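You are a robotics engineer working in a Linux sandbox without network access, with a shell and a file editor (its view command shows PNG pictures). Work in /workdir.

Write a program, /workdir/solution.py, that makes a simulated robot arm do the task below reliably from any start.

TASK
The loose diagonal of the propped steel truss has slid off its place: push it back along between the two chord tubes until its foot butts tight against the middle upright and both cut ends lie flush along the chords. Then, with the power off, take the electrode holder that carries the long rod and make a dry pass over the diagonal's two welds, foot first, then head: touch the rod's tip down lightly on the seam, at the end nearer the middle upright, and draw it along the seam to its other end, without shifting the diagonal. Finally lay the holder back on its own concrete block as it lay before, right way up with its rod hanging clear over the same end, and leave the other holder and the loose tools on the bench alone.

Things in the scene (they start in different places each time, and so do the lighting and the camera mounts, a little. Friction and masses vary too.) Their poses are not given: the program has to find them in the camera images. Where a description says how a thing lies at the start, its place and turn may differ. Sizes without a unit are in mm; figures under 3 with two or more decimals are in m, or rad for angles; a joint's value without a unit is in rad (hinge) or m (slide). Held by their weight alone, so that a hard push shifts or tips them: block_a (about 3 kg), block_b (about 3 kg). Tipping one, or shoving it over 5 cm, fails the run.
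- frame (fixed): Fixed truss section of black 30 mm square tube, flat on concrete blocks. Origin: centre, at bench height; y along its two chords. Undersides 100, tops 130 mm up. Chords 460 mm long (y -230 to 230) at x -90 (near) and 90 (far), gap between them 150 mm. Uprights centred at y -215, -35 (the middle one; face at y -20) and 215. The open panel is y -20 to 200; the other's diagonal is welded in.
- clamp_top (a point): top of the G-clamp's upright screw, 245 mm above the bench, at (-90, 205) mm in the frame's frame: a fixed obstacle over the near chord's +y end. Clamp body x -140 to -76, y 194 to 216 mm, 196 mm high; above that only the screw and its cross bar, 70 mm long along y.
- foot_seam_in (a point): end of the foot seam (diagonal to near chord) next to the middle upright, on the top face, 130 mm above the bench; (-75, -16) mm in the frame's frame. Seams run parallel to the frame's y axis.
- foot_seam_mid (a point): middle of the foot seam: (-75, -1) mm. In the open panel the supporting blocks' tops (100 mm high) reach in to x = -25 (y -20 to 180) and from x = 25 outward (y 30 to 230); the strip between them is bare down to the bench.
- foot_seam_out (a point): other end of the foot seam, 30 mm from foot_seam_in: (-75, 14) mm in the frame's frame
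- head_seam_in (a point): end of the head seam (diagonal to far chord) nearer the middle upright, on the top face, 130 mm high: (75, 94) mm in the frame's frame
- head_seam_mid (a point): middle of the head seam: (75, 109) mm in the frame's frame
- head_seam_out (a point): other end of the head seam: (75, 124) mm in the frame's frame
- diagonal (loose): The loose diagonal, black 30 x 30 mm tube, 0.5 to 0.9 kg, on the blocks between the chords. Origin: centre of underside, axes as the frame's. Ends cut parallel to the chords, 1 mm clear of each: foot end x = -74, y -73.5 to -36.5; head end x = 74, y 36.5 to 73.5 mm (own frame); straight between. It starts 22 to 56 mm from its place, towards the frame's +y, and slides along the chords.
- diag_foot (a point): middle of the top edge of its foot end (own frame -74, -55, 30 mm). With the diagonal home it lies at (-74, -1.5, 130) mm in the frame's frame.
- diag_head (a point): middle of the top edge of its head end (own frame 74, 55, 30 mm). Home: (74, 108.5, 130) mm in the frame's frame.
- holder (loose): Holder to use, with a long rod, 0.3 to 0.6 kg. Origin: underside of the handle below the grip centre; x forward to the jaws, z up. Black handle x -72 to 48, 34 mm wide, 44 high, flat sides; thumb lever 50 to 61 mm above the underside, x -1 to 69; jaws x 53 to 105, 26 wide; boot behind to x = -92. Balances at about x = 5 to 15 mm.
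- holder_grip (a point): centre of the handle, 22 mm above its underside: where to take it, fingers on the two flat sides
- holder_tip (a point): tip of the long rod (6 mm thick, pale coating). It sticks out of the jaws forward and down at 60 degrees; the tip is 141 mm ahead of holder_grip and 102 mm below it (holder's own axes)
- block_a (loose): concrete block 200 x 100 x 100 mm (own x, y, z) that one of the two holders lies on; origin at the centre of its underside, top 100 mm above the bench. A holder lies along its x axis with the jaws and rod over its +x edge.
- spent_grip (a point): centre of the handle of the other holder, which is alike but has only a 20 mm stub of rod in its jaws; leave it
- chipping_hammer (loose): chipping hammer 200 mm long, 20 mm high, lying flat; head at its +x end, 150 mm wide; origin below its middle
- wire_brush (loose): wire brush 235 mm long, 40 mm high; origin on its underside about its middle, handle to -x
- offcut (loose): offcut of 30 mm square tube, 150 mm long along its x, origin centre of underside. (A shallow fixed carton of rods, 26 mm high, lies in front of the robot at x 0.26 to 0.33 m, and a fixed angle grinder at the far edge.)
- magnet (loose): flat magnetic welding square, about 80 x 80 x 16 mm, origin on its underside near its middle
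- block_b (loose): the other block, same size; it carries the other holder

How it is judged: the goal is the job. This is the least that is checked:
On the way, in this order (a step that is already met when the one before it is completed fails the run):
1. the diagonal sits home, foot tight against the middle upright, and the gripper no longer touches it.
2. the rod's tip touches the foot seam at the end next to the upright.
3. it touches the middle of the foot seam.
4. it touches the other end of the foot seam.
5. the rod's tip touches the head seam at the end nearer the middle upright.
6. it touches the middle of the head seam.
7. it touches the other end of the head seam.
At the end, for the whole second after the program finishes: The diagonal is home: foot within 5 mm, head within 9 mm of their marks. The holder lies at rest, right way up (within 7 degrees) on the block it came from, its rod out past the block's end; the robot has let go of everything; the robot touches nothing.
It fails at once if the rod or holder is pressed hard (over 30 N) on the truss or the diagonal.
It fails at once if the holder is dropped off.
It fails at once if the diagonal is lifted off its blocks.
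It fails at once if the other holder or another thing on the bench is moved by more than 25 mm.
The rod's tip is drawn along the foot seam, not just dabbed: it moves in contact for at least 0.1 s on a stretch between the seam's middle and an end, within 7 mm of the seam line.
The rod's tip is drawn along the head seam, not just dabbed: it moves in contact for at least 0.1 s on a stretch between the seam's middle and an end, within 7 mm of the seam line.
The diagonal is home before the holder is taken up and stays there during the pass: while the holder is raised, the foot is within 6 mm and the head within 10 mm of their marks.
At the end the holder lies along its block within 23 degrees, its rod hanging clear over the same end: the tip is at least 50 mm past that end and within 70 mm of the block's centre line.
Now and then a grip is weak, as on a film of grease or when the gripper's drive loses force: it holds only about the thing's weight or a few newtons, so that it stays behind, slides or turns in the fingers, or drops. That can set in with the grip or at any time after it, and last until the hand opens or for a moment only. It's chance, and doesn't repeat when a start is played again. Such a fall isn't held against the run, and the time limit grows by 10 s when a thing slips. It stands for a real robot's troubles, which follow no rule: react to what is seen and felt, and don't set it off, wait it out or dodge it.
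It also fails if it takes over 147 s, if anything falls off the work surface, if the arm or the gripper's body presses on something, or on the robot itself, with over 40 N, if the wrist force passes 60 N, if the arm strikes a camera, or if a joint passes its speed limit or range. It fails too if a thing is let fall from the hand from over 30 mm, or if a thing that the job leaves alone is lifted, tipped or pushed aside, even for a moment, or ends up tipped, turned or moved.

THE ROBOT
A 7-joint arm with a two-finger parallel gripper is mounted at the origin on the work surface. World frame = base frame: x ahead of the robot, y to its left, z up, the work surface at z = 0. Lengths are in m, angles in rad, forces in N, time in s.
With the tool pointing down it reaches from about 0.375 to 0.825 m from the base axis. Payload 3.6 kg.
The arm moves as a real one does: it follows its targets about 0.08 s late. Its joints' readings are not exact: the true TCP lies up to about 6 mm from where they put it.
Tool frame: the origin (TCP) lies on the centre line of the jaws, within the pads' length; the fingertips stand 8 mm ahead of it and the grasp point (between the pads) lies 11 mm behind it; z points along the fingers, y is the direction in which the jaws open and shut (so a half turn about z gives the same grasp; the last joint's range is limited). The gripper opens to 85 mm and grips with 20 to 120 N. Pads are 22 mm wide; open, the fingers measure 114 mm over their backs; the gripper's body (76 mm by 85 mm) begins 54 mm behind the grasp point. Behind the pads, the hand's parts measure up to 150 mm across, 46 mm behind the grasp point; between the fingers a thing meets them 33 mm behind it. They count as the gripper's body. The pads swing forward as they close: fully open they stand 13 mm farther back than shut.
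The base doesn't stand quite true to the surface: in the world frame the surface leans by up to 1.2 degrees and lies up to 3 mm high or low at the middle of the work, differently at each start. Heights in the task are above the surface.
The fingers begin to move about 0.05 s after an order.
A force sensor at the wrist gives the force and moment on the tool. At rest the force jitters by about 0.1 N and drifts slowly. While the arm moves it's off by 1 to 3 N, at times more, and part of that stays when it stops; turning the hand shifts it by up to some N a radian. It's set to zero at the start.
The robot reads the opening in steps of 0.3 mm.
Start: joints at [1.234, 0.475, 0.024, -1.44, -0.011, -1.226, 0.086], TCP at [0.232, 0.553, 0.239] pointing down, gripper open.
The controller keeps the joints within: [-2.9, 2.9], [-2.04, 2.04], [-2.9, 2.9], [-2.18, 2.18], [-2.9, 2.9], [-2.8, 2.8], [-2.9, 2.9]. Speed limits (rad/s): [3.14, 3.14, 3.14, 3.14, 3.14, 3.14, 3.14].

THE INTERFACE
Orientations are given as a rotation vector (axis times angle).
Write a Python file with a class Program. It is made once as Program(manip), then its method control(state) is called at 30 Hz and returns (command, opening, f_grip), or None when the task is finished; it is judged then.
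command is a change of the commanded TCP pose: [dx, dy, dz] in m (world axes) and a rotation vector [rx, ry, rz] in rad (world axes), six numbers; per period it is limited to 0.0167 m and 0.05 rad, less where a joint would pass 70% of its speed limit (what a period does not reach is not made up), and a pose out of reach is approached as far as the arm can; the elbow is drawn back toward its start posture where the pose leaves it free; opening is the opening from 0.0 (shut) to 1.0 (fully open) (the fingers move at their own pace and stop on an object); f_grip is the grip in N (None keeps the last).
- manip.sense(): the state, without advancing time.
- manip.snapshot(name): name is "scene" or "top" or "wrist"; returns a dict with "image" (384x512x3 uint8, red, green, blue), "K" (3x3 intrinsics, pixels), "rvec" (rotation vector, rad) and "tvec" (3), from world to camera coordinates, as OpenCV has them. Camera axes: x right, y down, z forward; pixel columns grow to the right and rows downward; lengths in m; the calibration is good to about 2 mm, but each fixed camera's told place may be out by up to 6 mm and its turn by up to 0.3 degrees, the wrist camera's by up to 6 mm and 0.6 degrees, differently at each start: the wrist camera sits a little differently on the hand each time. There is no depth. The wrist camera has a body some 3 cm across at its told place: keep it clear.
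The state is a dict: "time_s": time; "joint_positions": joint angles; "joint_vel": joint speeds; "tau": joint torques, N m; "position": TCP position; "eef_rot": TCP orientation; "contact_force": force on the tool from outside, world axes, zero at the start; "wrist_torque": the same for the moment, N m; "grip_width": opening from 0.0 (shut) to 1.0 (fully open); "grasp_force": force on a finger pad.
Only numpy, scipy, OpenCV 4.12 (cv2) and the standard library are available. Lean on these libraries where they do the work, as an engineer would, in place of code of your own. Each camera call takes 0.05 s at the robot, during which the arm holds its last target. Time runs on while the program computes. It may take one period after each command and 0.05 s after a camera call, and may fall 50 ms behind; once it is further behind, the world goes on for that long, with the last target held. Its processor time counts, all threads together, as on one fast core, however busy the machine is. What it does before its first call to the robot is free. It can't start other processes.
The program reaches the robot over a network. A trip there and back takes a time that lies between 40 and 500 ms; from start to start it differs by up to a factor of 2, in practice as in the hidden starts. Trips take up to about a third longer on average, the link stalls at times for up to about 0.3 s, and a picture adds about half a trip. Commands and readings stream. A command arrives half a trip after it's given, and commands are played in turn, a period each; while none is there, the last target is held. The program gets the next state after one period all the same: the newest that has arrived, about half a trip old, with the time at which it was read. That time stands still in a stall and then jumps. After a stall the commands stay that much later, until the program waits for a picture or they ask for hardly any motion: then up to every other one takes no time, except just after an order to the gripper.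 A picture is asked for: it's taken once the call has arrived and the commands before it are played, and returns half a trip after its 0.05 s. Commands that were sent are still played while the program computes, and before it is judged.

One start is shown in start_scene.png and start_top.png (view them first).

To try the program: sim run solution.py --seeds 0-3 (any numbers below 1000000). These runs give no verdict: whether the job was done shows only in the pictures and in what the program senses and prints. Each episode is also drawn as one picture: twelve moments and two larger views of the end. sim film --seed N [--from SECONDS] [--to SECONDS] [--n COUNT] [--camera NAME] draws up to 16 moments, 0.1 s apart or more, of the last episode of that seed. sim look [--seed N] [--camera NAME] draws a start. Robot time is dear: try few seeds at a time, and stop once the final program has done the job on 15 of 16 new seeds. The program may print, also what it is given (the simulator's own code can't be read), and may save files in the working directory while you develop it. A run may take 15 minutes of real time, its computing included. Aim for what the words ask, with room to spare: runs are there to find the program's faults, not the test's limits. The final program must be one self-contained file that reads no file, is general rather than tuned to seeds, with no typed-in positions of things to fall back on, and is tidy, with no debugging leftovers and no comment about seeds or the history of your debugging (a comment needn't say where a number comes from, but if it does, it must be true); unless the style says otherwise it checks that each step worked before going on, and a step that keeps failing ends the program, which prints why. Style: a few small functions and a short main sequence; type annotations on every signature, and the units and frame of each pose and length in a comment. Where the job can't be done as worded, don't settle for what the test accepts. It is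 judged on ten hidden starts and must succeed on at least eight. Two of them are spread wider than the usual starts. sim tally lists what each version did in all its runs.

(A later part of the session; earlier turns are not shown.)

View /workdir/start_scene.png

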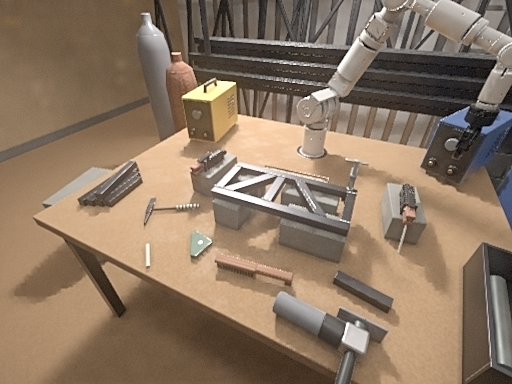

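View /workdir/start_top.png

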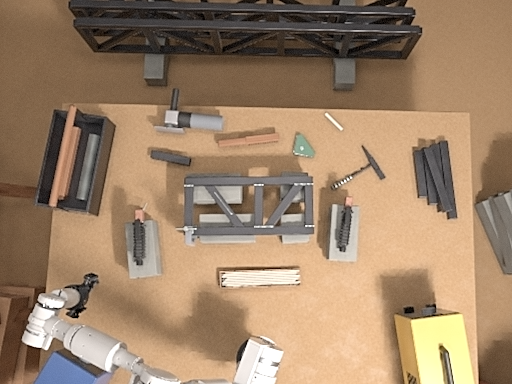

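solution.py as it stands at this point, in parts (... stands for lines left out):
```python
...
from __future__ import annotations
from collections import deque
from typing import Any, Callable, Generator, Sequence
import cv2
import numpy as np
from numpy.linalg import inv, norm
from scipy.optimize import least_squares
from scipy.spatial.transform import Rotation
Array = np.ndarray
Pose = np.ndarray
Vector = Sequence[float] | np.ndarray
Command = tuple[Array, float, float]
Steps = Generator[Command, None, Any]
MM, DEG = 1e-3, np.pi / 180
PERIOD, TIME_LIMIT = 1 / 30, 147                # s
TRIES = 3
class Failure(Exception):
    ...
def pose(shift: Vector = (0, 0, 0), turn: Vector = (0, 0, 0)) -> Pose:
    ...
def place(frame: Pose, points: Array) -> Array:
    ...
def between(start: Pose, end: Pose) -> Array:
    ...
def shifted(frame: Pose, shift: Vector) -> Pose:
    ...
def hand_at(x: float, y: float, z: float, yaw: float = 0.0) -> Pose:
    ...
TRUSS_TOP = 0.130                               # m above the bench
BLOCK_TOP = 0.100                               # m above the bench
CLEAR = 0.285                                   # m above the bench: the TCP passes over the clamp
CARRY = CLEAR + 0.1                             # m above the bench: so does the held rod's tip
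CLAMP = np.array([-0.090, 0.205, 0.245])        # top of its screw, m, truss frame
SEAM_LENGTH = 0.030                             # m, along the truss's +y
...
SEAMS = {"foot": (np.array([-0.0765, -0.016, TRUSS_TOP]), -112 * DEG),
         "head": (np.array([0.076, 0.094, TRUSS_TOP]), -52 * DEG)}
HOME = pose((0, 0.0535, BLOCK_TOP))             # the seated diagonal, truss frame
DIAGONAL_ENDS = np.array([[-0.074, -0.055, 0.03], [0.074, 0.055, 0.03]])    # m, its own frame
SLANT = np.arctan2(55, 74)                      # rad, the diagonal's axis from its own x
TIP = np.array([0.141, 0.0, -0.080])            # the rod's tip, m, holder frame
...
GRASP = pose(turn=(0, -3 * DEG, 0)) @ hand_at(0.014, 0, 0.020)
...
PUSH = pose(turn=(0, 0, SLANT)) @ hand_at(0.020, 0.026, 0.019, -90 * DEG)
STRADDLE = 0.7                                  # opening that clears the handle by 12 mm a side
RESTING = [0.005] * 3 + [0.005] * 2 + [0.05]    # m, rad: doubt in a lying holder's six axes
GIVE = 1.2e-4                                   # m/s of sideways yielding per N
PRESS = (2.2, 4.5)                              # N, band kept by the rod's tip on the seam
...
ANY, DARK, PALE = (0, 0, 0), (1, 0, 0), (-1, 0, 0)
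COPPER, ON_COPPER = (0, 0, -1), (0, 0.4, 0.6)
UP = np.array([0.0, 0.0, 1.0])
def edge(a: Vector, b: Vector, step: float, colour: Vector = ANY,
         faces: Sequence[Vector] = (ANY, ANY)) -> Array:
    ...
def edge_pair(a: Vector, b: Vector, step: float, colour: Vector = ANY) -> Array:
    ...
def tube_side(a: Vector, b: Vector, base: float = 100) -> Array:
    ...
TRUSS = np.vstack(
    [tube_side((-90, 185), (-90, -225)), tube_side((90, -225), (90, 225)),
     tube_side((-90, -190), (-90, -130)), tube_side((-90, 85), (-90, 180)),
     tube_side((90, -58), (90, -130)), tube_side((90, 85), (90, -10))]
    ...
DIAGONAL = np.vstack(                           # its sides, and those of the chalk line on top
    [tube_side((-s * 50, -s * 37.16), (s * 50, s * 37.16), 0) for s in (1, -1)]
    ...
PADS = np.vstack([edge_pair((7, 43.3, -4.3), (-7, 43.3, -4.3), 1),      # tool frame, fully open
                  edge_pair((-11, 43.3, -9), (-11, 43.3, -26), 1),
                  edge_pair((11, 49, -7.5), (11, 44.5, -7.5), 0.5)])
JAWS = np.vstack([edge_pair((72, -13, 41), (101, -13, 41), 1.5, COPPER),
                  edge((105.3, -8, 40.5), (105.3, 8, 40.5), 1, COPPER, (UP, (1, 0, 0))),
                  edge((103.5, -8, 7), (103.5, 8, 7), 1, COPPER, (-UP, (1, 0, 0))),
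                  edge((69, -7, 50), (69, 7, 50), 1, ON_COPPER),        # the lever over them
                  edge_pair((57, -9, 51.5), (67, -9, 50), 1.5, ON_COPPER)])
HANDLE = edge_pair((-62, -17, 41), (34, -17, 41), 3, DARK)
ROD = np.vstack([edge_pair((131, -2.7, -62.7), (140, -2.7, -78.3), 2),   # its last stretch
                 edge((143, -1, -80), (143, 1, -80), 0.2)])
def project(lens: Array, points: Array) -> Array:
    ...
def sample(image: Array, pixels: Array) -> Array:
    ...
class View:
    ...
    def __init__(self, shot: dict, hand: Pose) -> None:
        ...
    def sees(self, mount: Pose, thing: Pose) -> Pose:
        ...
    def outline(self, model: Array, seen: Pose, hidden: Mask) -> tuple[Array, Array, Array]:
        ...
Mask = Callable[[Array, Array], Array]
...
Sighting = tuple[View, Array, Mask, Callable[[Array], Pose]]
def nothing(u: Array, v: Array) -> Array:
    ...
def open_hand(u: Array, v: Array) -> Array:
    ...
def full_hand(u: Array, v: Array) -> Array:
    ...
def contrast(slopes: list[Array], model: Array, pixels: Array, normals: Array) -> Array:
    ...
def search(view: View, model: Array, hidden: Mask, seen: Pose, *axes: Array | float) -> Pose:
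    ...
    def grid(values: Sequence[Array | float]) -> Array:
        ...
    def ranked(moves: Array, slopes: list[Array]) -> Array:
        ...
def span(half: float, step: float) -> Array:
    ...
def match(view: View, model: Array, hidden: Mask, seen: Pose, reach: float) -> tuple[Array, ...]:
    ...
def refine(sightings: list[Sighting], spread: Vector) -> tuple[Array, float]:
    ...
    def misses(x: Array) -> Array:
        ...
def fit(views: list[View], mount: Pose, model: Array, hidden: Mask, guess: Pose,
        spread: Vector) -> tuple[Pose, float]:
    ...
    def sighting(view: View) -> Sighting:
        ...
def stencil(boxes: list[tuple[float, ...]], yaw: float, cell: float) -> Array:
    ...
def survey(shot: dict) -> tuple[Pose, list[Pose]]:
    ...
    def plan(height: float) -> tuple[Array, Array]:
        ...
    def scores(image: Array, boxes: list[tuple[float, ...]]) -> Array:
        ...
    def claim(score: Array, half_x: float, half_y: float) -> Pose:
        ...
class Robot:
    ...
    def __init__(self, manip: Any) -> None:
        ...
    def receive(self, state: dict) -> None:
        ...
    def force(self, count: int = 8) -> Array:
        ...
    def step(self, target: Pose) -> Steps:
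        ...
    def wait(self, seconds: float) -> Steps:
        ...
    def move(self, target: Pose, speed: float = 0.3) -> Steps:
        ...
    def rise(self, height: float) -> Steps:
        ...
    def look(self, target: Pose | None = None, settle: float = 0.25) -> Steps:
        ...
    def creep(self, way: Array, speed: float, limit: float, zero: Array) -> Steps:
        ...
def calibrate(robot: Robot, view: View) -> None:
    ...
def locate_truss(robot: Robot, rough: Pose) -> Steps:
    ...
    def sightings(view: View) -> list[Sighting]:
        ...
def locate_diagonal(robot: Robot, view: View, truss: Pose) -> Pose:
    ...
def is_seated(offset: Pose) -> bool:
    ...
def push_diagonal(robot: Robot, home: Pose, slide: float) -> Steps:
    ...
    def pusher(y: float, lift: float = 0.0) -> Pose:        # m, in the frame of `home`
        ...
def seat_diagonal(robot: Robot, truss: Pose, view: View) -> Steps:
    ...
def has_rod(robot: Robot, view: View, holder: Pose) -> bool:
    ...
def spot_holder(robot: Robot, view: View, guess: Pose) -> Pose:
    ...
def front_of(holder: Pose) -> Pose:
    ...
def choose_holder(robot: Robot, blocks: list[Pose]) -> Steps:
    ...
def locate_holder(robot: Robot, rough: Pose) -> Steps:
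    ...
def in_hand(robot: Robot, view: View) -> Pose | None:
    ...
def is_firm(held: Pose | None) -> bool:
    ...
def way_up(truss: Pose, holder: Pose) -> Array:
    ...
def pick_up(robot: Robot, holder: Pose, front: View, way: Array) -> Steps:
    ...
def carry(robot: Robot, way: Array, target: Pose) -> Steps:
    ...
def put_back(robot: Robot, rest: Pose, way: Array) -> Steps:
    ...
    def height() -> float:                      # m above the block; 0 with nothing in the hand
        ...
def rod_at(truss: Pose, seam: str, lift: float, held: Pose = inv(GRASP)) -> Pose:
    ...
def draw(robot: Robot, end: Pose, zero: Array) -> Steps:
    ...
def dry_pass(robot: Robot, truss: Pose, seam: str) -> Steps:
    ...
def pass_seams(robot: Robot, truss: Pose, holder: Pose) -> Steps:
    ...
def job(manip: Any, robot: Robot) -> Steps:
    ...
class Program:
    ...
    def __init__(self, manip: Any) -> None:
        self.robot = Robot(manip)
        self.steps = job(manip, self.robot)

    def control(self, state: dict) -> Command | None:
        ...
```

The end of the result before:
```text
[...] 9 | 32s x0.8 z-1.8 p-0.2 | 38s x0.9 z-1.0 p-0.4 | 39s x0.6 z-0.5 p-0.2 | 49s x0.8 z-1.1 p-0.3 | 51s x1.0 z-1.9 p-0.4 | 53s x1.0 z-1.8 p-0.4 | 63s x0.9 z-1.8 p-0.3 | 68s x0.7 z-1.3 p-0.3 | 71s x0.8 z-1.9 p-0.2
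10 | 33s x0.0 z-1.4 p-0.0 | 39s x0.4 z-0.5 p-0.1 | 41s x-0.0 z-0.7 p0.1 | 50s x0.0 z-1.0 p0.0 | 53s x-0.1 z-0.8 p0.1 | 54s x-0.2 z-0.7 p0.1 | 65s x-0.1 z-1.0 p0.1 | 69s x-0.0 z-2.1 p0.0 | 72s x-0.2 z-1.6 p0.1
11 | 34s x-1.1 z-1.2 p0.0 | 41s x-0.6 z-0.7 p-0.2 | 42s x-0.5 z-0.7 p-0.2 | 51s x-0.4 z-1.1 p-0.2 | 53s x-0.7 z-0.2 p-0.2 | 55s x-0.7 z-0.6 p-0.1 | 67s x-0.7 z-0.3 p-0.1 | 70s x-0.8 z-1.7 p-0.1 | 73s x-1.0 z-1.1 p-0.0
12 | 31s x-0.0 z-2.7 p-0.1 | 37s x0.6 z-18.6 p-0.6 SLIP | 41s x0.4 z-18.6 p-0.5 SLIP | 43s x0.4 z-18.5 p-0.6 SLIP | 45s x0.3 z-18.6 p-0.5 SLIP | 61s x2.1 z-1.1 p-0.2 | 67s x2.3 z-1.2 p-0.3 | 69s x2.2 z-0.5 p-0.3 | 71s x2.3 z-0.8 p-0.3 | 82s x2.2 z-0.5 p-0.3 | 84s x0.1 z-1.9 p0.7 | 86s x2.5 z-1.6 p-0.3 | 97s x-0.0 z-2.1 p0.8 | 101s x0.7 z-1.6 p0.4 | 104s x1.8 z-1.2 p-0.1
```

```bash
cd /workdir; wc -l solution.py; awk 'length>100{print FILENAME": "FNR": "length}' solution.py; cat solution.py | sed -n '1,135p'
```

```bash
cd /workdir; sed -n '136,700p' solution.py
```

```text
717 solution.py
solution.py: 318: 101
solution.py: 377: 101
solution.py: 452: 101
solution.py: 541: 101
solution.py: 560: 101
solution.py: 592: 101
solution.py: 615: 101
"""Seat the truss's loose diagonal, make a dry pass over its two welds, lay the holder back.

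Units are m, rad, N and s; the outline models are written in mm and stored in m.
A Pose is a 4x4 matrix that maps a thing's own frame into the world frame, unless noted.
Steps that take time are generators that yield one command per control period.
"""
from __future__ import annotations

from collections import deque
from typing import Any, Callable, Generator, Sequence

import cv2
import numpy as np
from numpy.linalg import inv, norm
from scipy.optimize import least_squares
from scipy.spatial.transform import Rotation

Array = np.ndarray
Pose = np.ndarray
Vector = Sequence[float] | np.ndarray
Command = tuple[Array, float, float]
Steps = Generator[Command, None, Any]

MM, DEG = 1e-3, np.pi / 180
PERIOD, TIME_LIMIT = 1 / 30, 147                # s
TRIES = 3


class Failure(Exception):
    """A step could not be done; the message says why."""


def pose(shift: Vector = (0, 0, 0), turn: Vector = (0, 0, 0)) -> Pose:
    """Pose from a position (m) and a rotation vector (rad), both in the parent frame."""
    result = np.eye(4)
    result[:3, :3], result[:3, 3] = cv2.Rodrigues(np.array(turn, float))[0], shift
    return result


def place(frame: Pose, points: Array) -> Array:
    """Points (m) given in `frame`, expressed in its parent frame."""
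    return points @ frame[:3, :3].T + frame[:3, 3]


def between(start: Pose, end: Pose) -> Array:
    """Shift (m) and rotation vector (rad) from `start` to `end`, in their parent's axes."""
    turn = Rotation.from_matrix(end[:3, :3] @ start[:3, :3].T).as_rotvec()
    return np.r_[end[:3, 3] - start[:3, 3], turn]


def shifted(frame: Pose, shift: Vector) -> Pose:
    """`frame` moved by `shift` (m, world axes)."""
    return pose(shift) @ frame


def hand_at(x: float, y: float, z: float, yaw: float = 0.0) -> Pose:
    """TCP pose pointing down at (x, y, z) m, camera side towards `yaw` rad, in a thing's frame."""
    return pose((x, y, z), (0, 0, yaw)) @ np.diag([1.0, -1.0, -1.0, 1.0])


# ---------------------------------------------------------------- the job's geometry

TRUSS_TOP = 0.130                               # m above the bench
BLOCK_TOP = 0.100                               # m above the bench
CLEAR = 0.285                                   # m above the bench: the TCP passes over the clamp
CARRY = CLEAR + 0.1                             # m above the bench: so does the held rod's tip
CLAMP = np.array([-0.090, 0.205, 0.245])        # top of its screw, m, truss frame
SEAM_LENGTH = 0.030                             # m, along the truss's +y
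# Each seam's inner end (m) and the holder's heading there (rad), both in the truss frame. The
# tip leans a millimetre or so to the chord, whose edge bears it best. The headings make it
# trail, so that it does not dig in, and keep the handle off the clamp.
SEAMS = {"foot": (np.array([-0.0765, -0.016, TRUSS_TOP]), -112 * DEG),
         "head": (np.array([0.076, 0.094, TRUSS_TOP]), -52 * DEG)}
HOME = pose((0, 0.0535, BLOCK_TOP))             # the seated diagonal, truss frame
DIAGONAL_ENDS = np.array([[-0.074, -0.055, 0.03], [0.074, 0.055, 0.03]])    # m, its own frame
SLANT = np.arctan2(55, 74)                      # rad, the diagonal's axis from its own x
TIP = np.array([0.141, 0.0, -0.080])            # the rod's tip, m, holder frame
# TCP in the holder frame: at the balance point, leaning so that the camera sees the rod's tip.
GRASP = pose(turn=(0, -3 * DEG, 0)) @ hand_at(0.014, 0, 0.020)
# TCP in the diagonal's frame: the sides of both fingers on its +y face, 12 mm over the blocks.
PUSH = pose(turn=(0, 0, SLANT)) @ hand_at(0.020, 0.026, 0.019, -90 * DEG)
STRADDLE = 0.7                                  # opening that clears the handle by 12 mm a side
RESTING = [0.005] * 3 + [0.005] * 2 + [0.05]    # m, rad: doubt in a lying holder's six axes
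GIVE = 1.2e-4                                   # m/s of sideways yielding per N
PRESS = (2.2, 4.5)                              # N, band kept by the rod's tip on the seam

# ---------------------------------------------------------------- outline models
# A model is an (n, 5, 3) array. Each sample holds, in the thing's frame, a point (m), the
# edge's direction (counter-clockwise round the thing) and the normals of the two faces that
# meet there; last comes the colour step expected outwards (brightness, orange, copper).

ANY, DARK, PALE = (0, 0, 0), (1, 0, 0), (-1, 0, 0)
COPPER, ON_COPPER = (0, 0, -1), (0, 0.4, 0.6)
UP = np.array([0.0, 0.0, 1.0])


def edge(a: Vector, b: Vector, step: float, colour: Vector = ANY,
         faces: Sequence[Vector] = (ANY, ANY)) -> Array:
    """Samples every `step` mm from a to b (mm, own frame). Without faces it always shows."""
    a, run = np.array(a, float), np.subtract(b, a)
    count = max(2, int(norm(run) / step))
    points = (a + np.outer((np.arange(count) + 0.5) / count, run)) * MM
    return np.stack(np.broadcast_arrays(points, run / norm(run), *faces, colour), axis=1)


def edge_pair(a: Vector, b: Vector, step: float, colour: Vector = ANY) -> Array:
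    """An edge (mm, own frame) and its mirror image in the plane y = 0."""
    flip = np.array([1, -1, 1])
    return np.vstack([edge(a, b, step, colour), edge(flip * b, flip * a, step, colour)])


def tube_side(a: Vector, b: Vector, base: float = 100) -> Array:
    """Right-hand side of a round-cornered 30 mm tube: axis a to b, underside at `base` (mm)."""
    a, b = np.r_[a, base], np.r_[b, base]
    out = np.cross(b - a, UP) / norm(b - a)
    section = [w * out + z * UP for w, z in
               ((11.5, 0), (14, 1), (15, 3.5), (15, 26.5), (14, 29), (11.5, 30))]
    faces = [-UP, *np.cross(np.cross(UP, out), np.diff(section, axis=0)), UP]
    return np.vstack([edge(a + p, b + p, 6, faces=faces[i:i + 2]) for i, p in enumerate(section)])


TRUSS = np.vstack(
    [tube_side((-90, 185), (-90, -225)), tube_side((90, -225), (90, 225)),
     tube_side((-90, -190), (-90, -130)), tube_side((-90, 85), (-90, 180)),
     tube_side((90, -58), (90, -130)), tube_side((90, 85), (90, -10))]
    + [tube_side((-s * 52, y), (s * 52, y)) for y in (-215, -35, 215) for s in (1, -1)])
DIAGONAL = np.vstack(                           # its sides, and those of the chalk line on top
    [tube_side((-s * 50, -s * 37.16), (s * 50, s * 37.16), 0) for s in (1, -1)]
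    + [edge((-26.2, -25.1, 30), (49.2, 31, 30), 5, PALE),
       edge((47.1, 33.9, 30), (-28.4, -22.2, 30), 5, PALE)])
PADS = np.vstack([edge_pair((7, 43.3, -4.3), (-7, 43.3, -4.3), 1),      # tool frame, fully open
                  edge_pair((-11, 43.3, -9), (-11, 43.3, -26), 1),
                  edge_pair((11, 49, -7.5), (11, 44.5, -7.5), 0.5)])
JAWS = np.vstack([edge_pair((72, -13, 41), (101, -13, 41), 1.5, COPPER),
                  edge((105.3, -8, 40.5), (105.3, 8, 40.5), 1, COPPER, (UP, (1, 0, 0))),
```

```text
                  edge((103.5, -8, 7), (103.5, 8, 7), 1, COPPER, (-UP, (1, 0, 0))),
                  edge((69, -7, 50), (69, 7, 50), 1, ON_COPPER),        # the lever over them
                  edge_pair((57, -9, 51.5), (67, -9, 50), 1.5, ON_COPPER)])
HANDLE = edge_pair((-62, -17, 41), (34, -17, 41), 3, DARK)
ROD = np.vstack([edge_pair((131, -2.7, -62.7), (140, -2.7, -78.3), 2),   # its last stretch
                 edge((143, -1, -80), (143, 1, -80), 0.2)])


# ---------------------------------------------------------------- vision

def project(lens: Array, points: Array) -> Array:
    """Pixels of points given in the camera frame (m)."""
    rays = points @ lens.T
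    return (rays[..., :2] / rays[..., 2:]).astype(points.dtype)


def sample(image: Array, pixels: Array) -> Array:
    """The image at a 2-D grid of sub-pixel places; zero outside."""
    return cv2.remap(image, pixels.astype(np.float32), None, cv2.INTER_LINEAR)


class View:
    """A wrist picture, its colour gradients, and the TCP pose (world) it was taken from."""

    def __init__(self, shot: dict, hand: Pose) -> None:
        self.image, self.lens, self.hand = shot["image"].astype(np.float32) + 4, shot["K"], hand
        r, g, b = cv2.split(cv2.GaussianBlur(np.sqrt(self.image), (0, 0), 0.9))
        tones = np.dstack([(r + g + b) / 3, 1.5 * (r - b), 2 * (r + b - 2 * g)])
        self.sharp = [cv2.Sobel(tones, -1, dx, 1 - dx, scale=1 / 8) for dx in (1, 0)]
        self.blurred = [2 * cv2.GaussianBlur(slope, (0, 0), 2) for slope in self.sharp]

    def sees(self, mount: Pose, thing: Pose) -> Pose:
        """`thing` (world) in the frame of the camera, which sits at `mount` (tool frame)."""
        return inv(self.hand @ mount) @ thing

    def outline(self, model: Array, seen: Pose, hidden: Mask) -> tuple[Array, Array, Array]:
        """Silhouette samples in sight of a model at `seen` (camera frame), pixels, normals."""
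        points, axes = place(seen, model[:, 0]), model[:, 1:4] @ seen[:3, :3].T
        pixels = project(self.lens, points)
        along = project(self.lens, points + 1e-4 * axes[:, 0]) - pixels
        normals = along[:, ::-1] * [-1, 1] / norm(along, axis=1, keepdims=True)
        keep = np.einsum("nfk,nk->nf", axes[:, 1:], points).prod(axis=1) <= 0
        keep &= (abs(pixels - [256, 192]) < [252, 189]).all(axis=1) & ~hidden(*pixels.T)
        return model[keep], pixels[keep], normals[keep]


Mask = Callable[[Array, Array], Array]
# A model in a view, with its pose in the camera frame as a function of the fitted parameters.
Sighting = tuple[View, Array, Mask, Callable[[Array], Pose]]


def nothing(u: Array, v: Array) -> Array:
    """No pixel is hidden."""
    return np.zeros(len(u), bool)


def open_hand(u: Array, v: Array) -> Array:
    """Pixels that the open gripper may hide."""
    return (v > 335) | ((v > 232) & (abs(u - 256) > 65))


def full_hand(u: Array, v: Array) -> Array:
    """Pixels that the gripper and the holder in it may hide."""
    return (v > 215) | (abs(u - 256) < 65)


def contrast(slopes: list[Array], model: Array, pixels: Array, normals: Array) -> Array:
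    """Edge strength for each sample (rows) at each of its candidate pixels (columns)."""
    step = sum(sample(slope, pixels) * normals[:, i, None, None].astype(np.float32)
               for i, slope in enumerate(slopes))
    expected = np.einsum("nck,nk->nc", step, model[:, 4].astype(np.float32))
    return np.where(model[:, 4].any(axis=1)[:, None], expected.clip(0), norm(step, axis=2))


def search(view: View, model: Array, hidden: Mask, seen: Pose, *axes: Array | float) -> Pose:
    """Best move (own frame) of a model at `seen` (camera frame) on a grid of six axes (m, rad)."""
    def grid(values: Sequence[Array | float]) -> Array:
        return np.stack(np.meshgrid(*values), axis=-1).reshape(-1, 6)

    def ranked(moves: Array, slopes: list[Array]) -> Array:
        turns = seen[:3, :3] @ Rotation.from_rotvec(moves[:, 3:]).as_matrix()
        points = np.tensordot(model[:, 0], turns, (1, 2)) + place(seen, moves[:, :3])
        score = contrast(slopes, model, project(view.lens, points.astype(np.float32)), normals)
        return moves[np.argsort(-np.tanh(score).sum(axis=0))]

    model, _, normals = view.outline(model, seen, hidden)
    if len(model) == 0:
        return np.eye(4)
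    leads = ranked(grid(axes), view.blurred)[:30]
    nudges = grid([np.array([-1, 0, 1]) * (a[1] - a[0]) / 3 if np.ndim(a) else 0 for a in axes])
    best = ranked((leads[:, None] + nudges).reshape(-1, 6), view.sharp)[0]
    return pose(best[:3], best[3:])


def span(half: float, step: float) -> Array:
    """Evenly spaced values from -half to half."""
    return np.arange(-half, half + step / 2, step)


def match(view: View, model: Array, hidden: Mask, seen: Pose, reach: float) -> tuple[Array, ...]:
    """Outline points (m, own frame), the edge pixels within `reach` px, normals, and which hit."""
    model, pixels, normals = view.outline(model, seen, hidden)
    if len(model) == 0:
        return model[:, 0], pixels, normals, np.zeros(0, bool)
    offsets = span(reach, 0.25)
    across = pixels[:, None] + offsets[:, None] * normals[:, None]
    profile = cv2.GaussianBlur(contrast(view.sharp, model, across, normals), (0, 1), 2)
    peaks = profile[:, 1:-1] * (profile[:, 1:-1] >= np.maximum(profile[:, 2:], profile[:, :-2]))
    offsets = offsets[1:-1]
    best = (np.minimum(peaks, 1 + 0.1 * peaks) * np.exp(-0.5 * (offsets / reach) ** 2)).argmax(1)
    hit = peaks[np.arange(len(best)), best] > 0.12
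    return model[:, 0], pixels + offsets[best, None] * normals, normals, hit


def refine(sightings: list[Sighting], spread: Vector) -> tuple[Array, float]:
    """Parameters (prior: zero +- `spread`) that lay the outlines on edges; the share that fits."""
    def misses(x: Array) -> Array:
        gaps = [((project(view.lens, place(seen(x * spread), points)) - pixels) * normals)[hit]
                for (view, _, _, seen), (points, pixels, normals, hit) in zip(sightings, matches)]
        soft = reach / 4                        # px; beyond this a stray edge counts for little
        gaps = np.vstack(gaps).sum(axis=1) / soft
        return np.r_[soft * np.sign(gaps) * np.sqrt(np.log1p(gaps ** 2)), x]

    x = np.zeros(len(spread))
    for reach in (6, 4, 3, 3):                  # px
        matches = [match(view, model, hidden, seen(x * spread), reach)
                   for view, model, hidden, seen in sightings]
        x = least_squares(misses, x, max_nfev=10).x
    total = sum(len(hit) for *_, hit in matches)
    return x * spread, float((abs(misses(x)[:-len(x)]) < 0.85).sum() / max(total, 1))


def fit(views: list[View], mount: Pose, model: Array, hidden: Mask, guess: Pose,
        spread: Vector) -> tuple[Pose, float]:
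    """World pose of a model near `guess` (`spread`: m, rad, own axes), and the share that fits."""
    def sighting(view: View) -> Sighting:
        seen = view.sees(mount, guess)
        return view, model, hidden, lambda x: seen @ pose(x[:3], x[3:])

    x, share = refine([sighting(view) for view in views], spread)
    return guess @ pose(x[:3], x[3:]), share


def stencil(boxes: list[tuple[float, ...]], yaw: float, cell: float) -> Array:
    """Zero-sum filter from boxes (x0, x1, y0, y1 in mm, sign) turned by `yaw`; `cell` in m."""
    half = int(np.hypot(*np.abs(boxes[0][1:4:2])) * MM / cell) + 1
    signs = np.zeros((2 * half + 1,) * 2, np.float32)
    for x0, x1, y0, y1, sign in boxes:
        corners = np.array([[x0, y0, 0], [x1, y0, 0], [x1, y1, 0], [x0, y1, 0]]) * MM
        cells = place(pose(turn=(0, 0, yaw)), corners)[:, 1::-1] / cell + half
        cv2.fillConvexPoly(signs, np.round(cells * 16).astype(np.int32), sign, shift=4)
    return np.float32((signs > 0) / (signs > 0).sum() - (signs < 0) / (signs < 0).sum())


def survey(shot: dict) -> tuple[Pose, list[Pose]]:
    """Rough world poses of the truss and of the two holders' blocks, from the top camera."""
    cell = 0.004                                # m; the plan covers the bench ahead of the base
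    ground = np.stack(np.mgrid[0.2:1.0:cell, -0.7:0.7:cell, 0:1], axis=-1)[:, :, 0]
    free = abs(norm(ground, axis=2) - 0.6) < 0.28           # about the arm's reach

    def plan(height: float) -> tuple[Array, Array]:
        points = place(pose(shot["tvec"], shot["rvec"]), ground + height * UP)
        rgb = cv2.medianBlur(sample(shot["image"], project(shot["K"], points)), 3) + np.float32(5)
        blue = np.log(rgb[..., 2] / rgb[..., 0])
        grey = (1 - blue / np.median(blue)).clip(0, 1)      # 0 on the bench, 1 on steel, concrete
        return grey, np.log(np.median(rgb[..., 0]) / rgb[..., 0])

    def scores(image: Array, boxes: list[tuple[float, ...]]) -> Array:
        return np.array([cv2.filter2D(image, -1, stencil(boxes, a, cell)) for a in yaws]).clip(0)

    def claim(score: Array, half_x: float, half_y: float) -> Pose:
        turn, *where = np.unravel_index((score * free).argmax(), score.shape)
        found = pose(ground[tuple(where)], (0, 0, yaws[turn]))
        free[(abs(place(inv(found), ground)) < [half_x, half_y, 1]).all(axis=2)] = False
        return found

    yaws = span(60 * DEG, 3 * DEG)
    grey, dark = plan(TRUSS_TOP)
    tubes = [(-120, 120, -245, 245, -1), (-103, -77, -228, 228, 1), (77, 103, -228, 228, 1)]
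    tubes += [(-75, 75, y - 13, y + 13, 1) for y in (-215, -35, 215)]
    truss = claim(scores(grey * dark.clip(0, 0.8), tubes), 0.14, 0.26)
    loaded = (scores(plan(BLOCK_TOP)[0], [(-120, 120, -75, 75, -1), (-98, 98, -48, 48, 1)])
              * scores(dark, [(-90, 90, -46, 46, -1), (-90, 90, -25, 25, 0), (-45, 65, -15, 15, 1)]))
    return truss, [claim(loaded, 0.18, 0.09) for _ in range(2)]


# ---------------------------------------------------------------- the robot

class Robot:
    """Motion and sensing over a slow link."""

    def __init__(self, manip: Any) -> None:
        self.manip = manip
        self.opening, self.grip = 1.0, 120.0    # share of full opening; N
        self.forces: deque[Array] = deque(maxlen=8)         # N, world axes, newest last
        self.state, self.fresh = manip.sense(), True
        shot = manip.snapshot("wrist")
        self.receive(manip.sense())
        self.aim = pose(self.state["position"], self.state["eef_rot"])      # commanded TCP, world
        self.told = inv(pose(shot["tvec"], shot["rvec"]) @ self.aim)        # camera, tool frame
        self.mount = self.told                  # the same, as calibrated

    def receive(self, state: dict) -> None:
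        """Take in a reading; it is not fresh while the link stalls."""
        self.fresh, self.state = state["time_s"] > self.state["time_s"], state
        if self.fresh or not self.forces:
            self.forces.append(np.array(state["contact_force"]))

    def force(self, count: int = 8) -> Array:
        """Mean of the last `count` wrist forces (N, world axes)."""
        return np.mean(list(self.forces)[-count:], axis=0)

    def step(self, target: Pose) -> Steps:
        """Command the TCP pose `target` (world) for one period."""
        change, self.aim = between(self.aim, target), target
        yield change, self.opening, self.grip

    def wait(self, seconds: float) -> Steps:
        """Hold the commanded pose."""
        for _ in range(round(seconds / PERIOD)):
            yield from self.step(self.aim)

    def move(self, target: Pose, speed: float = 0.3) -> Steps:
        """Move the TCP smoothly and straight to `target` (world), at up to `speed` m/s."""
        start, change = self.aim, between(self.aim, target)
        length = norm(change[:3])
        seconds = np.pi / 2 * max(length / speed, norm(change[3:]) / 1.2, 1.5 * length ** 0.5, 0.1)
        for angle in np.linspace(0, np.pi, int(seconds / PERIOD) + 2)[1:]:
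            part = change * (1 - np.cos(angle)) / 2
            waypoint = pose(turn=part[3:]) @ start
            waypoint[:3, 3] = start[:3, 3] + part[:3]
            yield from self.step(waypoint)

    def rise(self, height: float) -> Steps:
        """Bring the TCP straight up to `height` (m, world) if it is lower."""
        if self.aim[2, 3] < height - 0.002:
            yield from self.move(shifted(self.aim, (height - self.aim[2, 3]) * UP))

    def look(self, target: Pose | None = None, settle: float = 0.25) -> Steps:
        """Go to `target` (TCP, world), rest `settle` s and return a wrist View.

        The arm stops a little off its target, so later moves start from where the picture was taken.
        """
        if target is not None:
            yield from self.move(target)
        yield from self.wait(settle)
        shot = self.manip.snapshot("wrist")     # returns once all commands have been played
        self.aim = inv(self.told @ pose(shot["tvec"], shot["rvec"]))
        return View(shot, self.aim)

    def creep(self, way: Array, speed: float, limit: float, zero: Array) -> Steps:
        """Advance by `way` (m, world) until resisted by `limit` N over `zero`; return if it was.

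        Sideways the hand gives way to what it feels, and it stands still while the link stalls.
        """
        ahead, left = way / norm(way), norm(way)
        while left > 0:
            force = self.force(2) - zero
            if -force @ ahead > limit:
                return True
            stride = (speed * ahead + GIVE * (force - force @ ahead * ahead)) * PERIOD * self.fresh
            left -= stride @ ahead
            yield from self.step(shifted(self.aim, stride))
        return False


# ---------------------------------------------------------------- the diagonal

def calibrate(robot: Robot, view: View) -> None:
    """Find where the wrist camera sits on the hand from the open pads in `view`."""
    seen = inv(robot.mount)
    seen = seen @ search(view, PADS, nothing, seen, *[span(0.009, 0.001)] * 3, 0, 0, 0)
    x, share = refine([(view, PADS, nothing, lambda x: seen @ pose(x))], [0.003] * 3)
    if share < 0.4:
        raise Failure("the wrist camera does not show the pads")
    robot.mount = inv(seen @ pose(x))


def locate_truss(robot: Robot, rough: Pose) -> Steps:
    """World pose of the truss from two views, which refine the camera's mount as well."""
    views = []
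    for spot in (hand_at(0, 0.03, 0.33), hand_at(0, 0.07, CLEAR, SLANT - 90 * DEG)):
        views.append((yield from robot.look(rough @ spot)))
    tool = inv(robot.mount)                     # tool frame in the camera frame
    guess = rough @ search(views[0], TRUSS, open_hand, views[0].sees(robot.mount, rough),
                           span(0.024, 0.002), span(0.024, 0.002), 0, 0, 0, span(3 * DEG, DEG))
    guess, _ = fit(views[:1], robot.mount, TRUSS, open_hand, guess, [0.01] * 3 + [0.02] * 3)

    def sightings(view: View) -> list[Sighting]:
        truss = inv(view.hand) @ guess          # tool frame
        return [(view, PADS, nothing, lambda x: tool @ pose(x[6:9], x[9:])),
                (view, TRUSS, open_hand,
                 lambda x: tool @ pose(x[6:9], x[9:]) @ truss @ pose(x[:3], x[3:6]))]

    x, share = refine(sightings(views[0]) + sightings(views[1]),
                      [0.01] * 3 + [0.02] * 3 + [0.002] * 3 + [0.006] * 3)
    if share < 0.55:
        raise Failure("the truss's outline does not fit the wrist pictures")
    robot.mount = inv(tool @ pose(x[6:9], x[9:]))
    return guess @ pose(x[:3], x[3:6]), views[1]


def locate_diagonal(robot: Robot, view: View, truss: Pose) -> Pose:
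    """Pose of the diagonal in the frame of its seated place."""
    home = truss @ HOME
    slide = search(view, DIAGONAL, open_hand, view.sees(robot.mount, home),
                   0, np.arange(-0.004, 0.080, 0.001), 0, 0, 0, span(8 * DEG, DEG))
    found, share = fit([view], robot.mount, DIAGONAL, open_hand, home @ slide,
                       [2e-4, 0.005, 2e-4, 1e-4, 1e-4, 0.05])
    if share < 0.4:
        raise Failure("the diagonal is not to be seen between the chords")
    return inv(home) @ found


def is_seated(offset: Pose) -> bool:
    """Whether a diagonal at `offset` from its seated place has foot and head at their marks."""
    return bool((norm(place(offset, DIAGONAL_ENDS) - DIAGONAL_ENDS, axis=1) < [0.0035, 0.006]).all())


def push_diagonal(robot: Robot, home: Pose, slide: float) -> Steps:
    """Push the diagonal from `slide` m along the truss's +y to `home` (world), until it butts."""
    def pusher(y: float, lift: float = 0.0) -> Pose:        # m, in the frame of `home`
        return home @ pose((0, y, lift)) @ PUSH

    robot.opening, back = 0.3, home[:3, 1]
    yield from robot.move(pusher(slide + 0.010, 0.04))
    yield from robot.look(pusher(slide + 0.010), 0.4)
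    yield from robot.wait(0.25)
    zero = robot.force()
    if not (yield from robot.creep(pusher(0.002)[:3, 3] - robot.aim[:3, 3], 0.014, 20, zero)):
        yield from robot.creep(-0.014 * back, 0.0035, 15, zero)
    yield from robot.move(shifted(robot.aim, 0.018 * back), 0.05)
    yield from robot.rise(CLEAR)
    robot.opening = 1.0


def seat_diagonal(robot: Robot, truss: Pose, view: View) -> Steps:
    """Push until the wrist camera shows the diagonal seated."""
    offset = locate_diagonal(robot, view, truss)
    for _ in range(TRIES):
        yield from push_diagonal(robot, truss @ HOME, offset[1, 3] + 0.02 * abs(offset[1, 0]))
        offset = locate_diagonal(robot, (yield from robot.look(view.hand)), truss)
        if is_seated(offset):
            return
    raise Failure(f"the diagonal stays {offset[1, 3] / MM:.0f} mm from its place")


# ---------------------------------------------------------------- the holder

def has_rod(robot: Robot, view: View, holder: Pose) -> bool:
    """Whether a pale line stands out from the bench where the long rod of `holder` (world) goes."""
    line = TIP + np.outer(np.linspace(0.008, 0.05, 15), [-0.5, 0, np.sqrt(0.75)])
    strip = line[:, None] + np.outer(span(0.015, 0.001), [0, 1, 0])         # m, holder frame
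    rgb = sample(view.image, project(view.lens, place(view.sees(robot.mount, holder), strip))) + 1
    blue = np.median(np.log(rgb[..., 2] / rgb[..., 0]), axis=0)
    return bool(blue[10:-10].max() - np.median(blue) > 0.12)


def spot_holder(robot: Robot, view: View, guess: Pose) -> Pose:
    """World pose of a holder that lies upright within some cm of `guess` (world)."""
    model = np.vstack([JAWS, HANDLE])
    guess = guess @ search(view, model[::2], open_hand, view.sees(robot.mount, guess),
                           span(0.036, 0.003), span(0.03, 0.002), 0, 0, 0, span(16 * DEG, 2 * DEG))
    found, share = fit([view], robot.mount, model, open_hand, guess, RESTING)
    if share < 0.45:
        raise Failure("no holder lies upright on the block: it is missing or has fallen")
    return found


def front_of(holder: Pose) -> Pose:
    """TCP pose (world) from which the camera sees the whole of `holder` (world) and its rod."""
    return holder @ hand_at(0.07, 0, CLEAR - BLOCK_TOP)


def choose_holder(robot: Robot, blocks: list[Pose]) -> Steps:
    """Inspect the nearer block; return the rough world pose of the holder with the long rod."""
    near, far = sorted((block @ pose((0.025, 0, BLOCK_TOP)) for block in blocks),
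                       key=lambda holder: norm(holder[:3, 3] - robot.aim[:3, 3]))
    yield from robot.rise(CLEAR)
    view = yield from robot.look(front_of(near))
    calibrate(robot, view)
    near = spot_holder(robot, view, near)
    return near if has_rod(robot, view, near) else far


def locate_holder(robot: Robot, rough: Pose) -> Steps:
    """World pose of the long-rod holder lying near `rough` (world), and the view that shows it."""
    view = yield from robot.look(front_of(rough))
    holder = spot_holder(robot, view, rough)
    if not has_rod(robot, view, holder):
        raise Failure("the holder on the block shows no long rod")
    return holder, view


def in_hand(robot: Robot, view: View) -> Pose | None:
    """Pose of the holder in the tool frame, or None if the fingers have shut on nothing."""
    if robot.state["grip_width"] < 0.1:
        return None
    pivot = pose(GRASP[:3, 3])                  # holder frame; a slipping holder turns about it
    model = np.vstack([JAWS, ROD])
    model[:, 0] -= pivot[:3, 3]
    gripped = view.hand @ inv(GRASP) @ pivot
    found, share = fit([view], robot.mount, model, nothing, gripped,
                       [0.003, 0.001, 0.001, 0.004, 0.004, 0.004])
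    if share < 0.8:
        slip = search(view, model[::2], nothing, view.sees(robot.mount, gripped), span(0.018, 0.002),
                      0, span(0.024, 0.002) - 0.02, 0, span(40 * DEG, 2 * DEG), 0)
        moved = fit([view], robot.mount, model, nothing, gripped @ slip,
                    [0.003, 0.001, 0.002, 0.004, 0.02, 0.004])
        found, share = moved if moved[1] > share + 0.15 else (found, share)
    if share < 0.3:
        raise Failure("the holder hangs in the fingers in a way the camera cannot make out")
    return inv(view.hand) @ found @ inv(pivot)


def is_firm(held: Pose | None) -> bool:
    """Whether a holder at `held` (tool frame) still has its grip and tip where they belong."""
    if held is None:
        return False
    marks = np.array([GRASP[:3, 3], TIP])       # m, holder frame
    return bool((norm(place(GRASP @ held, marks) - marks, axis=1) < [0.006, 0.007]).all())


def way_up(truss: Pose, holder: Pose) -> Array:
    """Path (m per m of height, world) off a lying holder: up, leaning away from a clamp close by."""
    x, y, _ = place(inv(holder) @ truss, CLAMP)
    crowded = -0.1 < x < 0.22 and abs(y) < 0.14
    return UP - 0.2 * crowded * np.sign(y) * holder[:3, 1]


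def pick_up(robot: Robot, holder: Pose, front: View, way: Array) -> Steps:
    """Come down `way` (world), grip the holder at `holder` (world; seen in `front`) and lift it.

    Returns the world pose it lay at and whether it came along.
    """
    yield from robot.move(shifted(holder @ GRASP, (CLEAR - BLOCK_TOP - GRASP[2, 3]) * way))
    robot.opening = STRADDLE
    close = yield from robot.look(shifted(holder @ GRASP, 0.045 * way), 0.4)
    holder, _ = fit([front, close], robot.mount, np.vstack([JAWS, HANDLE, ROD]), open_hand,
                    holder, RESTING)
    yield from robot.move(holder @ GRASP, 0.08)
    robot.opening = 0.0
    yield from robot.wait(0.6)
    yield from robot.move(shifted(robot.aim, 0.015 * UP), 0.04)
    return holder, is_firm(in_hand(robot, (yield from robot.look())))


def carry(robot: Robot, way: Array, target: Pose) -> Steps:
    """Raise the holder along `way` (world) and take it to over the TCP pose `target` (world)."""
    reach = 0.72                                # m from the base axis, at that height
    for end in (shifted(robot.aim, (CARRY - robot.aim[2, 3]) * way), target.copy()):
        end[:3, 3] = *end[:2, 3] * min(1, reach / norm(end[:2, 3])), CARRY
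        yield from robot.move(end, 0.25)


def put_back(robot: Robot, rest: Pose, way: Array) -> Steps:
    """Lower the holder level onto its block at `rest` (world), let go, leave along `way` (world)."""
    def height() -> float:                      # m above the block; 0 with nothing in the hand
        return 0.0 if held is None else (inv(rest) @ robot.aim @ held)[2, 3]

    held = in_hand(robot, (yield from robot.look()))
    firm = is_firm(held)
    for lift in (0.005,) if firm else (0.025, 0.009):       # m
        if height() > lift + 0.008:
            hand = rest @ (GRASP if firm else inv(held))
            held = in_hand(robot, (yield from robot.look(shifted(hand, lift * way), 0.4)))
    if firm or height() > 0.004:                # else it has stayed, or slid back, on the block
        yield from robot.wait(0.25)
        if not (yield from robot.creep(-(height() + 0.012) * UP, 0.002, 1.5, robot.force())):
            print("the block was not felt under the holder")
    robot.opening = STRADDLE
    yield from robot.wait(0.5)
    yield from robot.move(shifted(robot.aim, max(CLEAR - robot.aim[2, 3], 0) * way))
    robot.opening = 1.0


# ---------------------------------------------------------------- the dry pass

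def rod_at(truss: Pose, seam: str, lift: float, held: Pose = inv(GRASP)) -> Pose:
    """TCP pose (world) with the tip `lift` m over the seam's inner end; `held` in the tool frame."""
    start, heading = SEAMS[seam]
    hand = pose(turn=(0, 0, heading)) @ GRASP
    return truss @ shifted(hand, start + lift * UP - place(hand @ held, TIP))


def draw(robot: Robot, end: Pose, zero: Array) -> Steps:
    """Draw the touching tip until the TCP is over `end` (world); return if it kept contact.

    `zero` is the wrist force (N, world axes) with the tip in the air.
    """
    start, sink, presses = robot.aim, 0.0, []   # sink: m lowered to keep up the force
    along = end[:3, 3] - robot.state["position"]
    along -= along @ UP * UP
    shares = deque(np.r_[np.zeros(12), np.linspace(0, 1, 90), np.ones(27)])    # one per period
    while shares and sink < 0.004:              # sinking further, the holder turns in the fingers
        if robot.fresh:
            press = (robot.force(3) - zero)[2]
            presses.append(press)
            sink += (4e-4 * max(PRESS[0] - press, 0) - 1.5e-4 * max(press - PRESS[1], 0)) * PERIOD
            yield from robot.step(shifted(start, shares.popleft() * along - sink * UP))
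        else:
            yield from robot.step(robot.aim)
    arrived = norm((end[:3, 3] - robot.state["position"])[:2]) < 0.005
    return not shares and arrived and np.mean(np.array(presses) > 0.6) > 0.9


def dry_pass(robot: Robot, truss: Pose, seam: str) -> Steps:
    """Touch down on a seam of `truss` (world) and draw along it; return whether that worked."""
    view = yield from robot.look(rod_at(truss, seam, 0.015))
    held = in_hand(robot, view)
    for _ in range(TRIES):
        if not is_firm(held):
            break
        truss, _ = fit([view], robot.mount, TRUSS, full_hand, truss, [5e-4] * 3 + [1e-4] * 3)
        start = rod_at(truss, seam, 0.003, held)
        yield from robot.look(start, 0.5)
        yield from robot.move(start)
        yield from robot.wait(0.1)
        zero, end = robot.force(), shifted(start, SEAM_LENGTH * truss[:3, 1])
        touched = yield from robot.creep(-0.010 * UP, 0.0014, 0.6, zero)
        drawn = touched and (yield from draw(robot, end, zero))
        view = yield from robot.look(shifted(robot.aim, 0.018 * UP))
        held = in_hand(robot, view)
        if drawn and is_firm(held):
            return True
    return False


def pass_seams(robot: Robot, truss: Pose, holder: Pose) -> Steps:
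    """Take the holder near `holder` (world), pass over both seams and lay it back.

    After a slip it is laid on its block, gripped afresh, and the open seams are done.
    """
    seams, rest = list(SEAMS), None
    holder, view = yield from locate_holder(robot, holder)
    way = way_up(truss, holder)
    for _ in range(TRIES):
        holder, firm = yield from pick_up(robot, holder, view, way)
        rest = holder if rest is None else rest
        if firm and seams:
            yield from carry(robot, way, rod_at(truss, seams[0], 0))
            firm = is_firm(in_hand(robot, (yield from robot.look())))
            while firm and seams and (yield from dry_pass(robot, truss, seams[0])):
                seams.pop(0)
            yield from carry(robot, UP, shifted(rest @ GRASP, (CARRY - BLOCK_TOP) * way))
        yield from put_back(robot, rest, way)
        holder, view = yield from locate_holder(robot, rest)
        astray = norm(place(holder, TIP)[:2] - place(rest, TIP)[:2]) > 0.015
        if not seams and not astray:
            return
        print(f"gripping the holder again; seams left: {seams}")
    raise Failure(f"the holder keeps slipping; seams left: {seams}")


def job(manip: Any, robot: Robot) -> Steps:
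    """The main sequence."""
    rough_truss, blocks = survey(manip.snapshot("top"))
    holder = yield from choose_holder(robot, blocks)
    truss, view = yield from locate_truss(robot, rough_truss)
    yield from seat_diagonal(robot, truss, view)
    yield from pass_seams(robot, truss, holder)
    if robot.state["time_s"] > TIME_LIMIT - 10:
        print("no time is left for a last look at the diagonal")
    elif not is_seated(locate_diagonal(robot, (yield from robot.look(view.hand)), truss)):
        raise Failure("the diagonal shifted during the pass")
```

```bash
cd /workdir; python3 - <<'E'
s=open('solution.py').read()
def r(a,b):
    global s
    assert a in s,a
    s=s.replace(a,b)
r("""    loaded = (scores(plan(BLOCK_TOP)[0], [(-120, 120, -75, 75, -1), (-98, 98, -48, 48, 1)])
              * scores(dark, [(-90, 90, -46, 46, -1), (-90, 90, -25, 25, 0), (-45, 65, -15, 15, 1)]))
""","""    block = [(-120, 120, -75, 75, -1), (-98, 98, -48, 48, 1)]
    handle = [(-90, 90, -46, 46, -1), (-90, 90, -25, 25, 0), (-45, 65, -15, 15, 1)]
    loaded = scores(plan(BLOCK_TOP)[0], block) * scores(dark, handle)
""")
r("so later moves start from where the picture was taken.","so later moves start from where it really is.")
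r("""    return bool((norm(place(offset, DIAGONAL_ENDS) - DIAGONAL_ENDS, axis=1) < [0.0035, 0.006]).all())
""","""    foot, head = norm(place(offset, DIAGONAL_ENDS) - DIAGONAL_ENDS, axis=1)     # m
    print(f"diagonal: foot {foot / MM:.1f} mm and head {head / MM:.1f} mm from their marks")
    return bool(foot < 0.0035 and head < 0.006)
""")
r('"""Whether a diagonal at `offset` from its seated place has foot and head at their marks."""','"""Report whether a diagonal at `offset` (frame of its seated place) is at its marks."""')
r("""        slip = search(view, model[::2], nothing, view.sees(robot.mount, gripped), span(0.018, 0.002),
                      0, span(0.024, 0.002) - 0.02, 0, span(40 * DEG, 2 * DEG), 0)
""","""        slip = search(view, model[::2], nothing, view.sees(robot.mount, gripped),
                      span(0.018, 0.002), 0, span(0.024, 0.002) - 0.02,
                      0, span(40 * DEG, 2 * DEG), 0)
""")
r('"""Path (m per m of height, world) off a lying holder: up, leaning away from a clamp close by."""','"""Way (m per m of height) off a lying holder, leaning away from a near clamp; all in world."""')
r('"""Lower the holder level onto its block at `rest` (world), let go, leave along `way` (world)."""','"""Lower the holder level onto its block at `rest`, let go and leave along `way` (world)."""')
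r('''"""TCP pose (world) with the tip `lift` m over the seam's inner end; `held` in the tool frame."""''','''"""TCP pose (world) with the tip `lift` m over the seam's inner end; `held`: tool frame."""''')
r('"""World pose of the truss from two views, which refine the camera\'s mount as well."""','"""World pose of the truss near `rough` (world) and a view of it; refines the camera mount."""')
r('"""Pose of the diagonal in the frame of its seated place."""','"""Pose of the diagonal of `truss` (world) in the frame of its seated place."""')
r('"""Push until the wrist camera shows the diagonal seated."""','"""Push the diagonal of `truss` (world), seen in `view`, until the camera shows it seated."""')
r("""    arrived = norm((end[:3, 3] - robot.state["position"])[:2]) < 0.005
    return not shares and arrived and np.mean(np.array(presses) > 0.6) > 0.9
""","""    short = norm((end[:3, 3] - robot.state["position"])[:2])    # m
    contact = np.mean(np.array(presses) > 0.6)
    print(f"tip drawn: {contact:.0%} in contact, at most {max(presses):.1f} N, "
          f"ended {short / MM:.1f} mm from its aim")
    return not shares and short < 0.005 and contact > 0.9
""")
r("""                seams.pop(0)
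""","""                print(f"{seams.pop(0)} seam done")
""")
r("""        astray = norm(place(holder, TIP)[:2] - place(rest, TIP)[:2]) > 0.015
        if not seams and not astray:
""","""        astray = norm(place(holder, TIP)[:2] - place(rest, TIP)[:2])        # m, at the tip
        print(f"holder on its block, {astray / MM:.0f} mm from where it lay")
        if not seams and astray < 0.015:
""")
r('"""Take the holder near `holder` (world), pass over both seams and lay it back.','"""Take the holder near `holder`, pass over the seams of `truss` (both world), lay it back.')
r("def job(manip: Any, robot: Robot) -> Steps:","def job(robot: Robot) -> Steps:");r('survey(manip.snapshot("top"))','survey(robot.manip.snapshot("top"))');r("job(manip, self.robot)","job(self.robot)")
open('solution.py','w').write(s)
E
awk 'length>100{print FNR": "length}' solution.py; sim run solution.py --seeds 100-107 | grep -v "printed"
```

```text
seed 100: ran (89.84 s, 1.16 s of it while the program computed)
  peaks (forces smoothed over 0.04 s; joint_speed as a share of its limit): {'wrist_N': 18.16, 'joint_speed': 0.49}
    diagonal: foot 0.9 mm and head 2.3 mm from their marks
    tip drawn: 99% in contact, at most 7.3 N, ended 0.1 mm from its aim
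    foot seam done
    tip drawn: 97% in contact, at most 5.4 N, ended 0.5 mm from its aim
    head seam done
    holder on its block, 1 mm from where it lay
    diagonal: foot 1.0 mm and head 2.5 mm from their marks
    done
seed 101: ran (89.54 s, 1.18 s of it while the program computed)
  peaks (forces smoothed over 0.04 s; joint_speed as a share of its limit): {'wrist_N': 19.29, 'joint_speed': 0.54}
    diagonal: foot 0.9 mm and head 2.9 mm from their marks
    tip drawn: 99% in contact, at most 6.0 N, ended 0.3 mm from its aim
    foot seam done
    tip drawn: 100% in contact, at most 5.1 N, ended 0.6 mm from its aim
    head seam done
    holder on its block, 1 mm from where it lay
    diagonal: foot 0.9 mm and head 2.9 mm from their marks
    done
seed 102: ran (72.53 s, 1.2 s of it while the program computed)
  peaks (forces smoothed over 0.04 s; joint_speed as a share of its limit): {'wrist_N': 17.83, 'joint_speed': 0.4}
    diagonal: foot 1.3 mm and head 2.9 mm from their marks
    tip drawn: 100% in contact, at most 4.3 N, ended 0.5 mm from its aim
    foot seam done
    tip drawn: 100% in contact, at most 4.3 N, ended 0.5 mm from its aim
    head seam done
    holder on its block, 2 mm from where it lay
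    diagonal: foot 1.4 mm and head 3.1 mm from their marks
    done
seed 103: ran (76.49 s, 1.39 s of it while the program computed)
  peaks (forces smoothed over 0.04 s; joint_speed as a share of its limit): {'wrist_N': 18.51, 'joint_speed': 0.39}
    diagonal: foot 0.8 mm and head 2.3 mm from their marks
    tip drawn: 99% in contact, at most 4.0 N, ended 0.4 mm from its aim
    foot seam done
    tip drawn: 99% in contact, at most 3.8 N, ended 0.2 mm from its aim
    head seam done
    holder on its block, 2 mm from where it lay
    diagonal: foot 0.9 mm and head 2.6 mm from their marks
    done
seed 104: ran (85.45 s, 1.17 s of it while the program computed)
  peaks (forces smoothed over 0.04 s; joint_speed as a share of its limit): {'wrist_N': 19.28, 'joint_speed': 0.54}
    diagonal: foot 2.1 mm and head 2.2 mm from their marks
    tip drawn: 100% in contact, at most 4.6 N, ended 0.3 mm from its aim
    foot seam done
    tip drawn: 99% in contact, at most 5.0 N, ended 2.4 mm from its aim
    head seam done
    holder on its block, 2 mm from where it lay
    diagonal: foot 2.0 mm and head 2.4 mm from their marks
    done
seed 105: ran (113.55 s, 2.51 s of it while the program computed)
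  peaks (forces smoothed over 0.04 s; joint_speed as a share of its limit): {'wrist_N': 17.58, 'joint_speed': 0.39}
    diagonal: foot 0.7 mm and head 1.7 mm from their marks
    holder on its block, 2 mm from where it lay
    gripping the holder again; seams left: ['foot', 'head']
    tip drawn: 99% in contact, at most 4.7 N, ended 1.7 mm from its aim
    foot seam done
    holder on its block, 6 mm from where it lay
    gripping the holder again; seams left: ['head']
    tip drawn: 99% in contact, at most 5.2 N, ended 0.3 mm from its aim
    head seam done
    holder on its block, 3 mm from where it lay
    diagonal: foot 0.6 mm and head 1.8 mm from their marks
    done
seed 106: ran (140.89 s, 2.48 s of it while the program computed)
  peaks (forces smoothed over 0.04 s; joint_speed as a share of its limit): {'wrist_N': 17.94, 'joint_speed': 0.47}
    diagonal: foot 0.9 mm and head 2.5 mm from their marks
    tip drawn: 35% in contact, at most 1.1 N, ended 0.2 mm from its aim
    holder on its block, 2 mm from where it lay
    gripping the holder again; seams left: ['foot', 'head']
    holder on its block, 2 mm from where it lay
    gripping the holder again; seams left: ['foot', 'head']
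    tip drawn: 99% in contact, at most 6.6 N, ended 0.2 mm from its aim
    foot seam done
    tip drawn: 100% in contact, at most 5.7 N, ended 1.7 mm from its aim
    head seam done
    holder on its block, 1 mm from where it lay
    diagonal: foot 1.0 mm and head 2.6 mm from their marks
    done
seed 107: ran (79.59 s, 1.22 s of it while the program computed)
  peaks (forces smoothed over 0.04 s; joint_speed as a share of its limit): {'wrist_N': 20.32, 'joint_speed': 0.46}
    diagonal: foot 0.8 mm and head 2.4 mm from their marks
    tip drawn: 99% in contact, at most 3.1 N, ended 0.0 mm from its aim
    foot seam done
    tip drawn: 100% in contact, at most 3.9 N, ended 0.4 mm from its aim
    head seam done
    holder on its block, 0 mm from where it lay
    diagonal: foot 0.8 mm and head 2.5 mm from their marks
    done
seed 100 drawn, picture: /workdir/pics/film_33_100.png
seed 101 drawn, picture: /workdir/pics/film_33_101.png
seed 102 drawn, picture: /workdir/pics/film_33_102.png
seed 103 drawn, picture: /workdir/pics/film_33_103.png
seed 104 drawn, picture: /workdir/pics/film_33_104.png
seed 105 drawn, picture: /workdir/pics/film_33_105.png
seed 106 drawn, picture: /workdir/pics/film_33_106.png
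seed 107 drawn, picture: /workdir/pics/film_33_107.png
8 run
```

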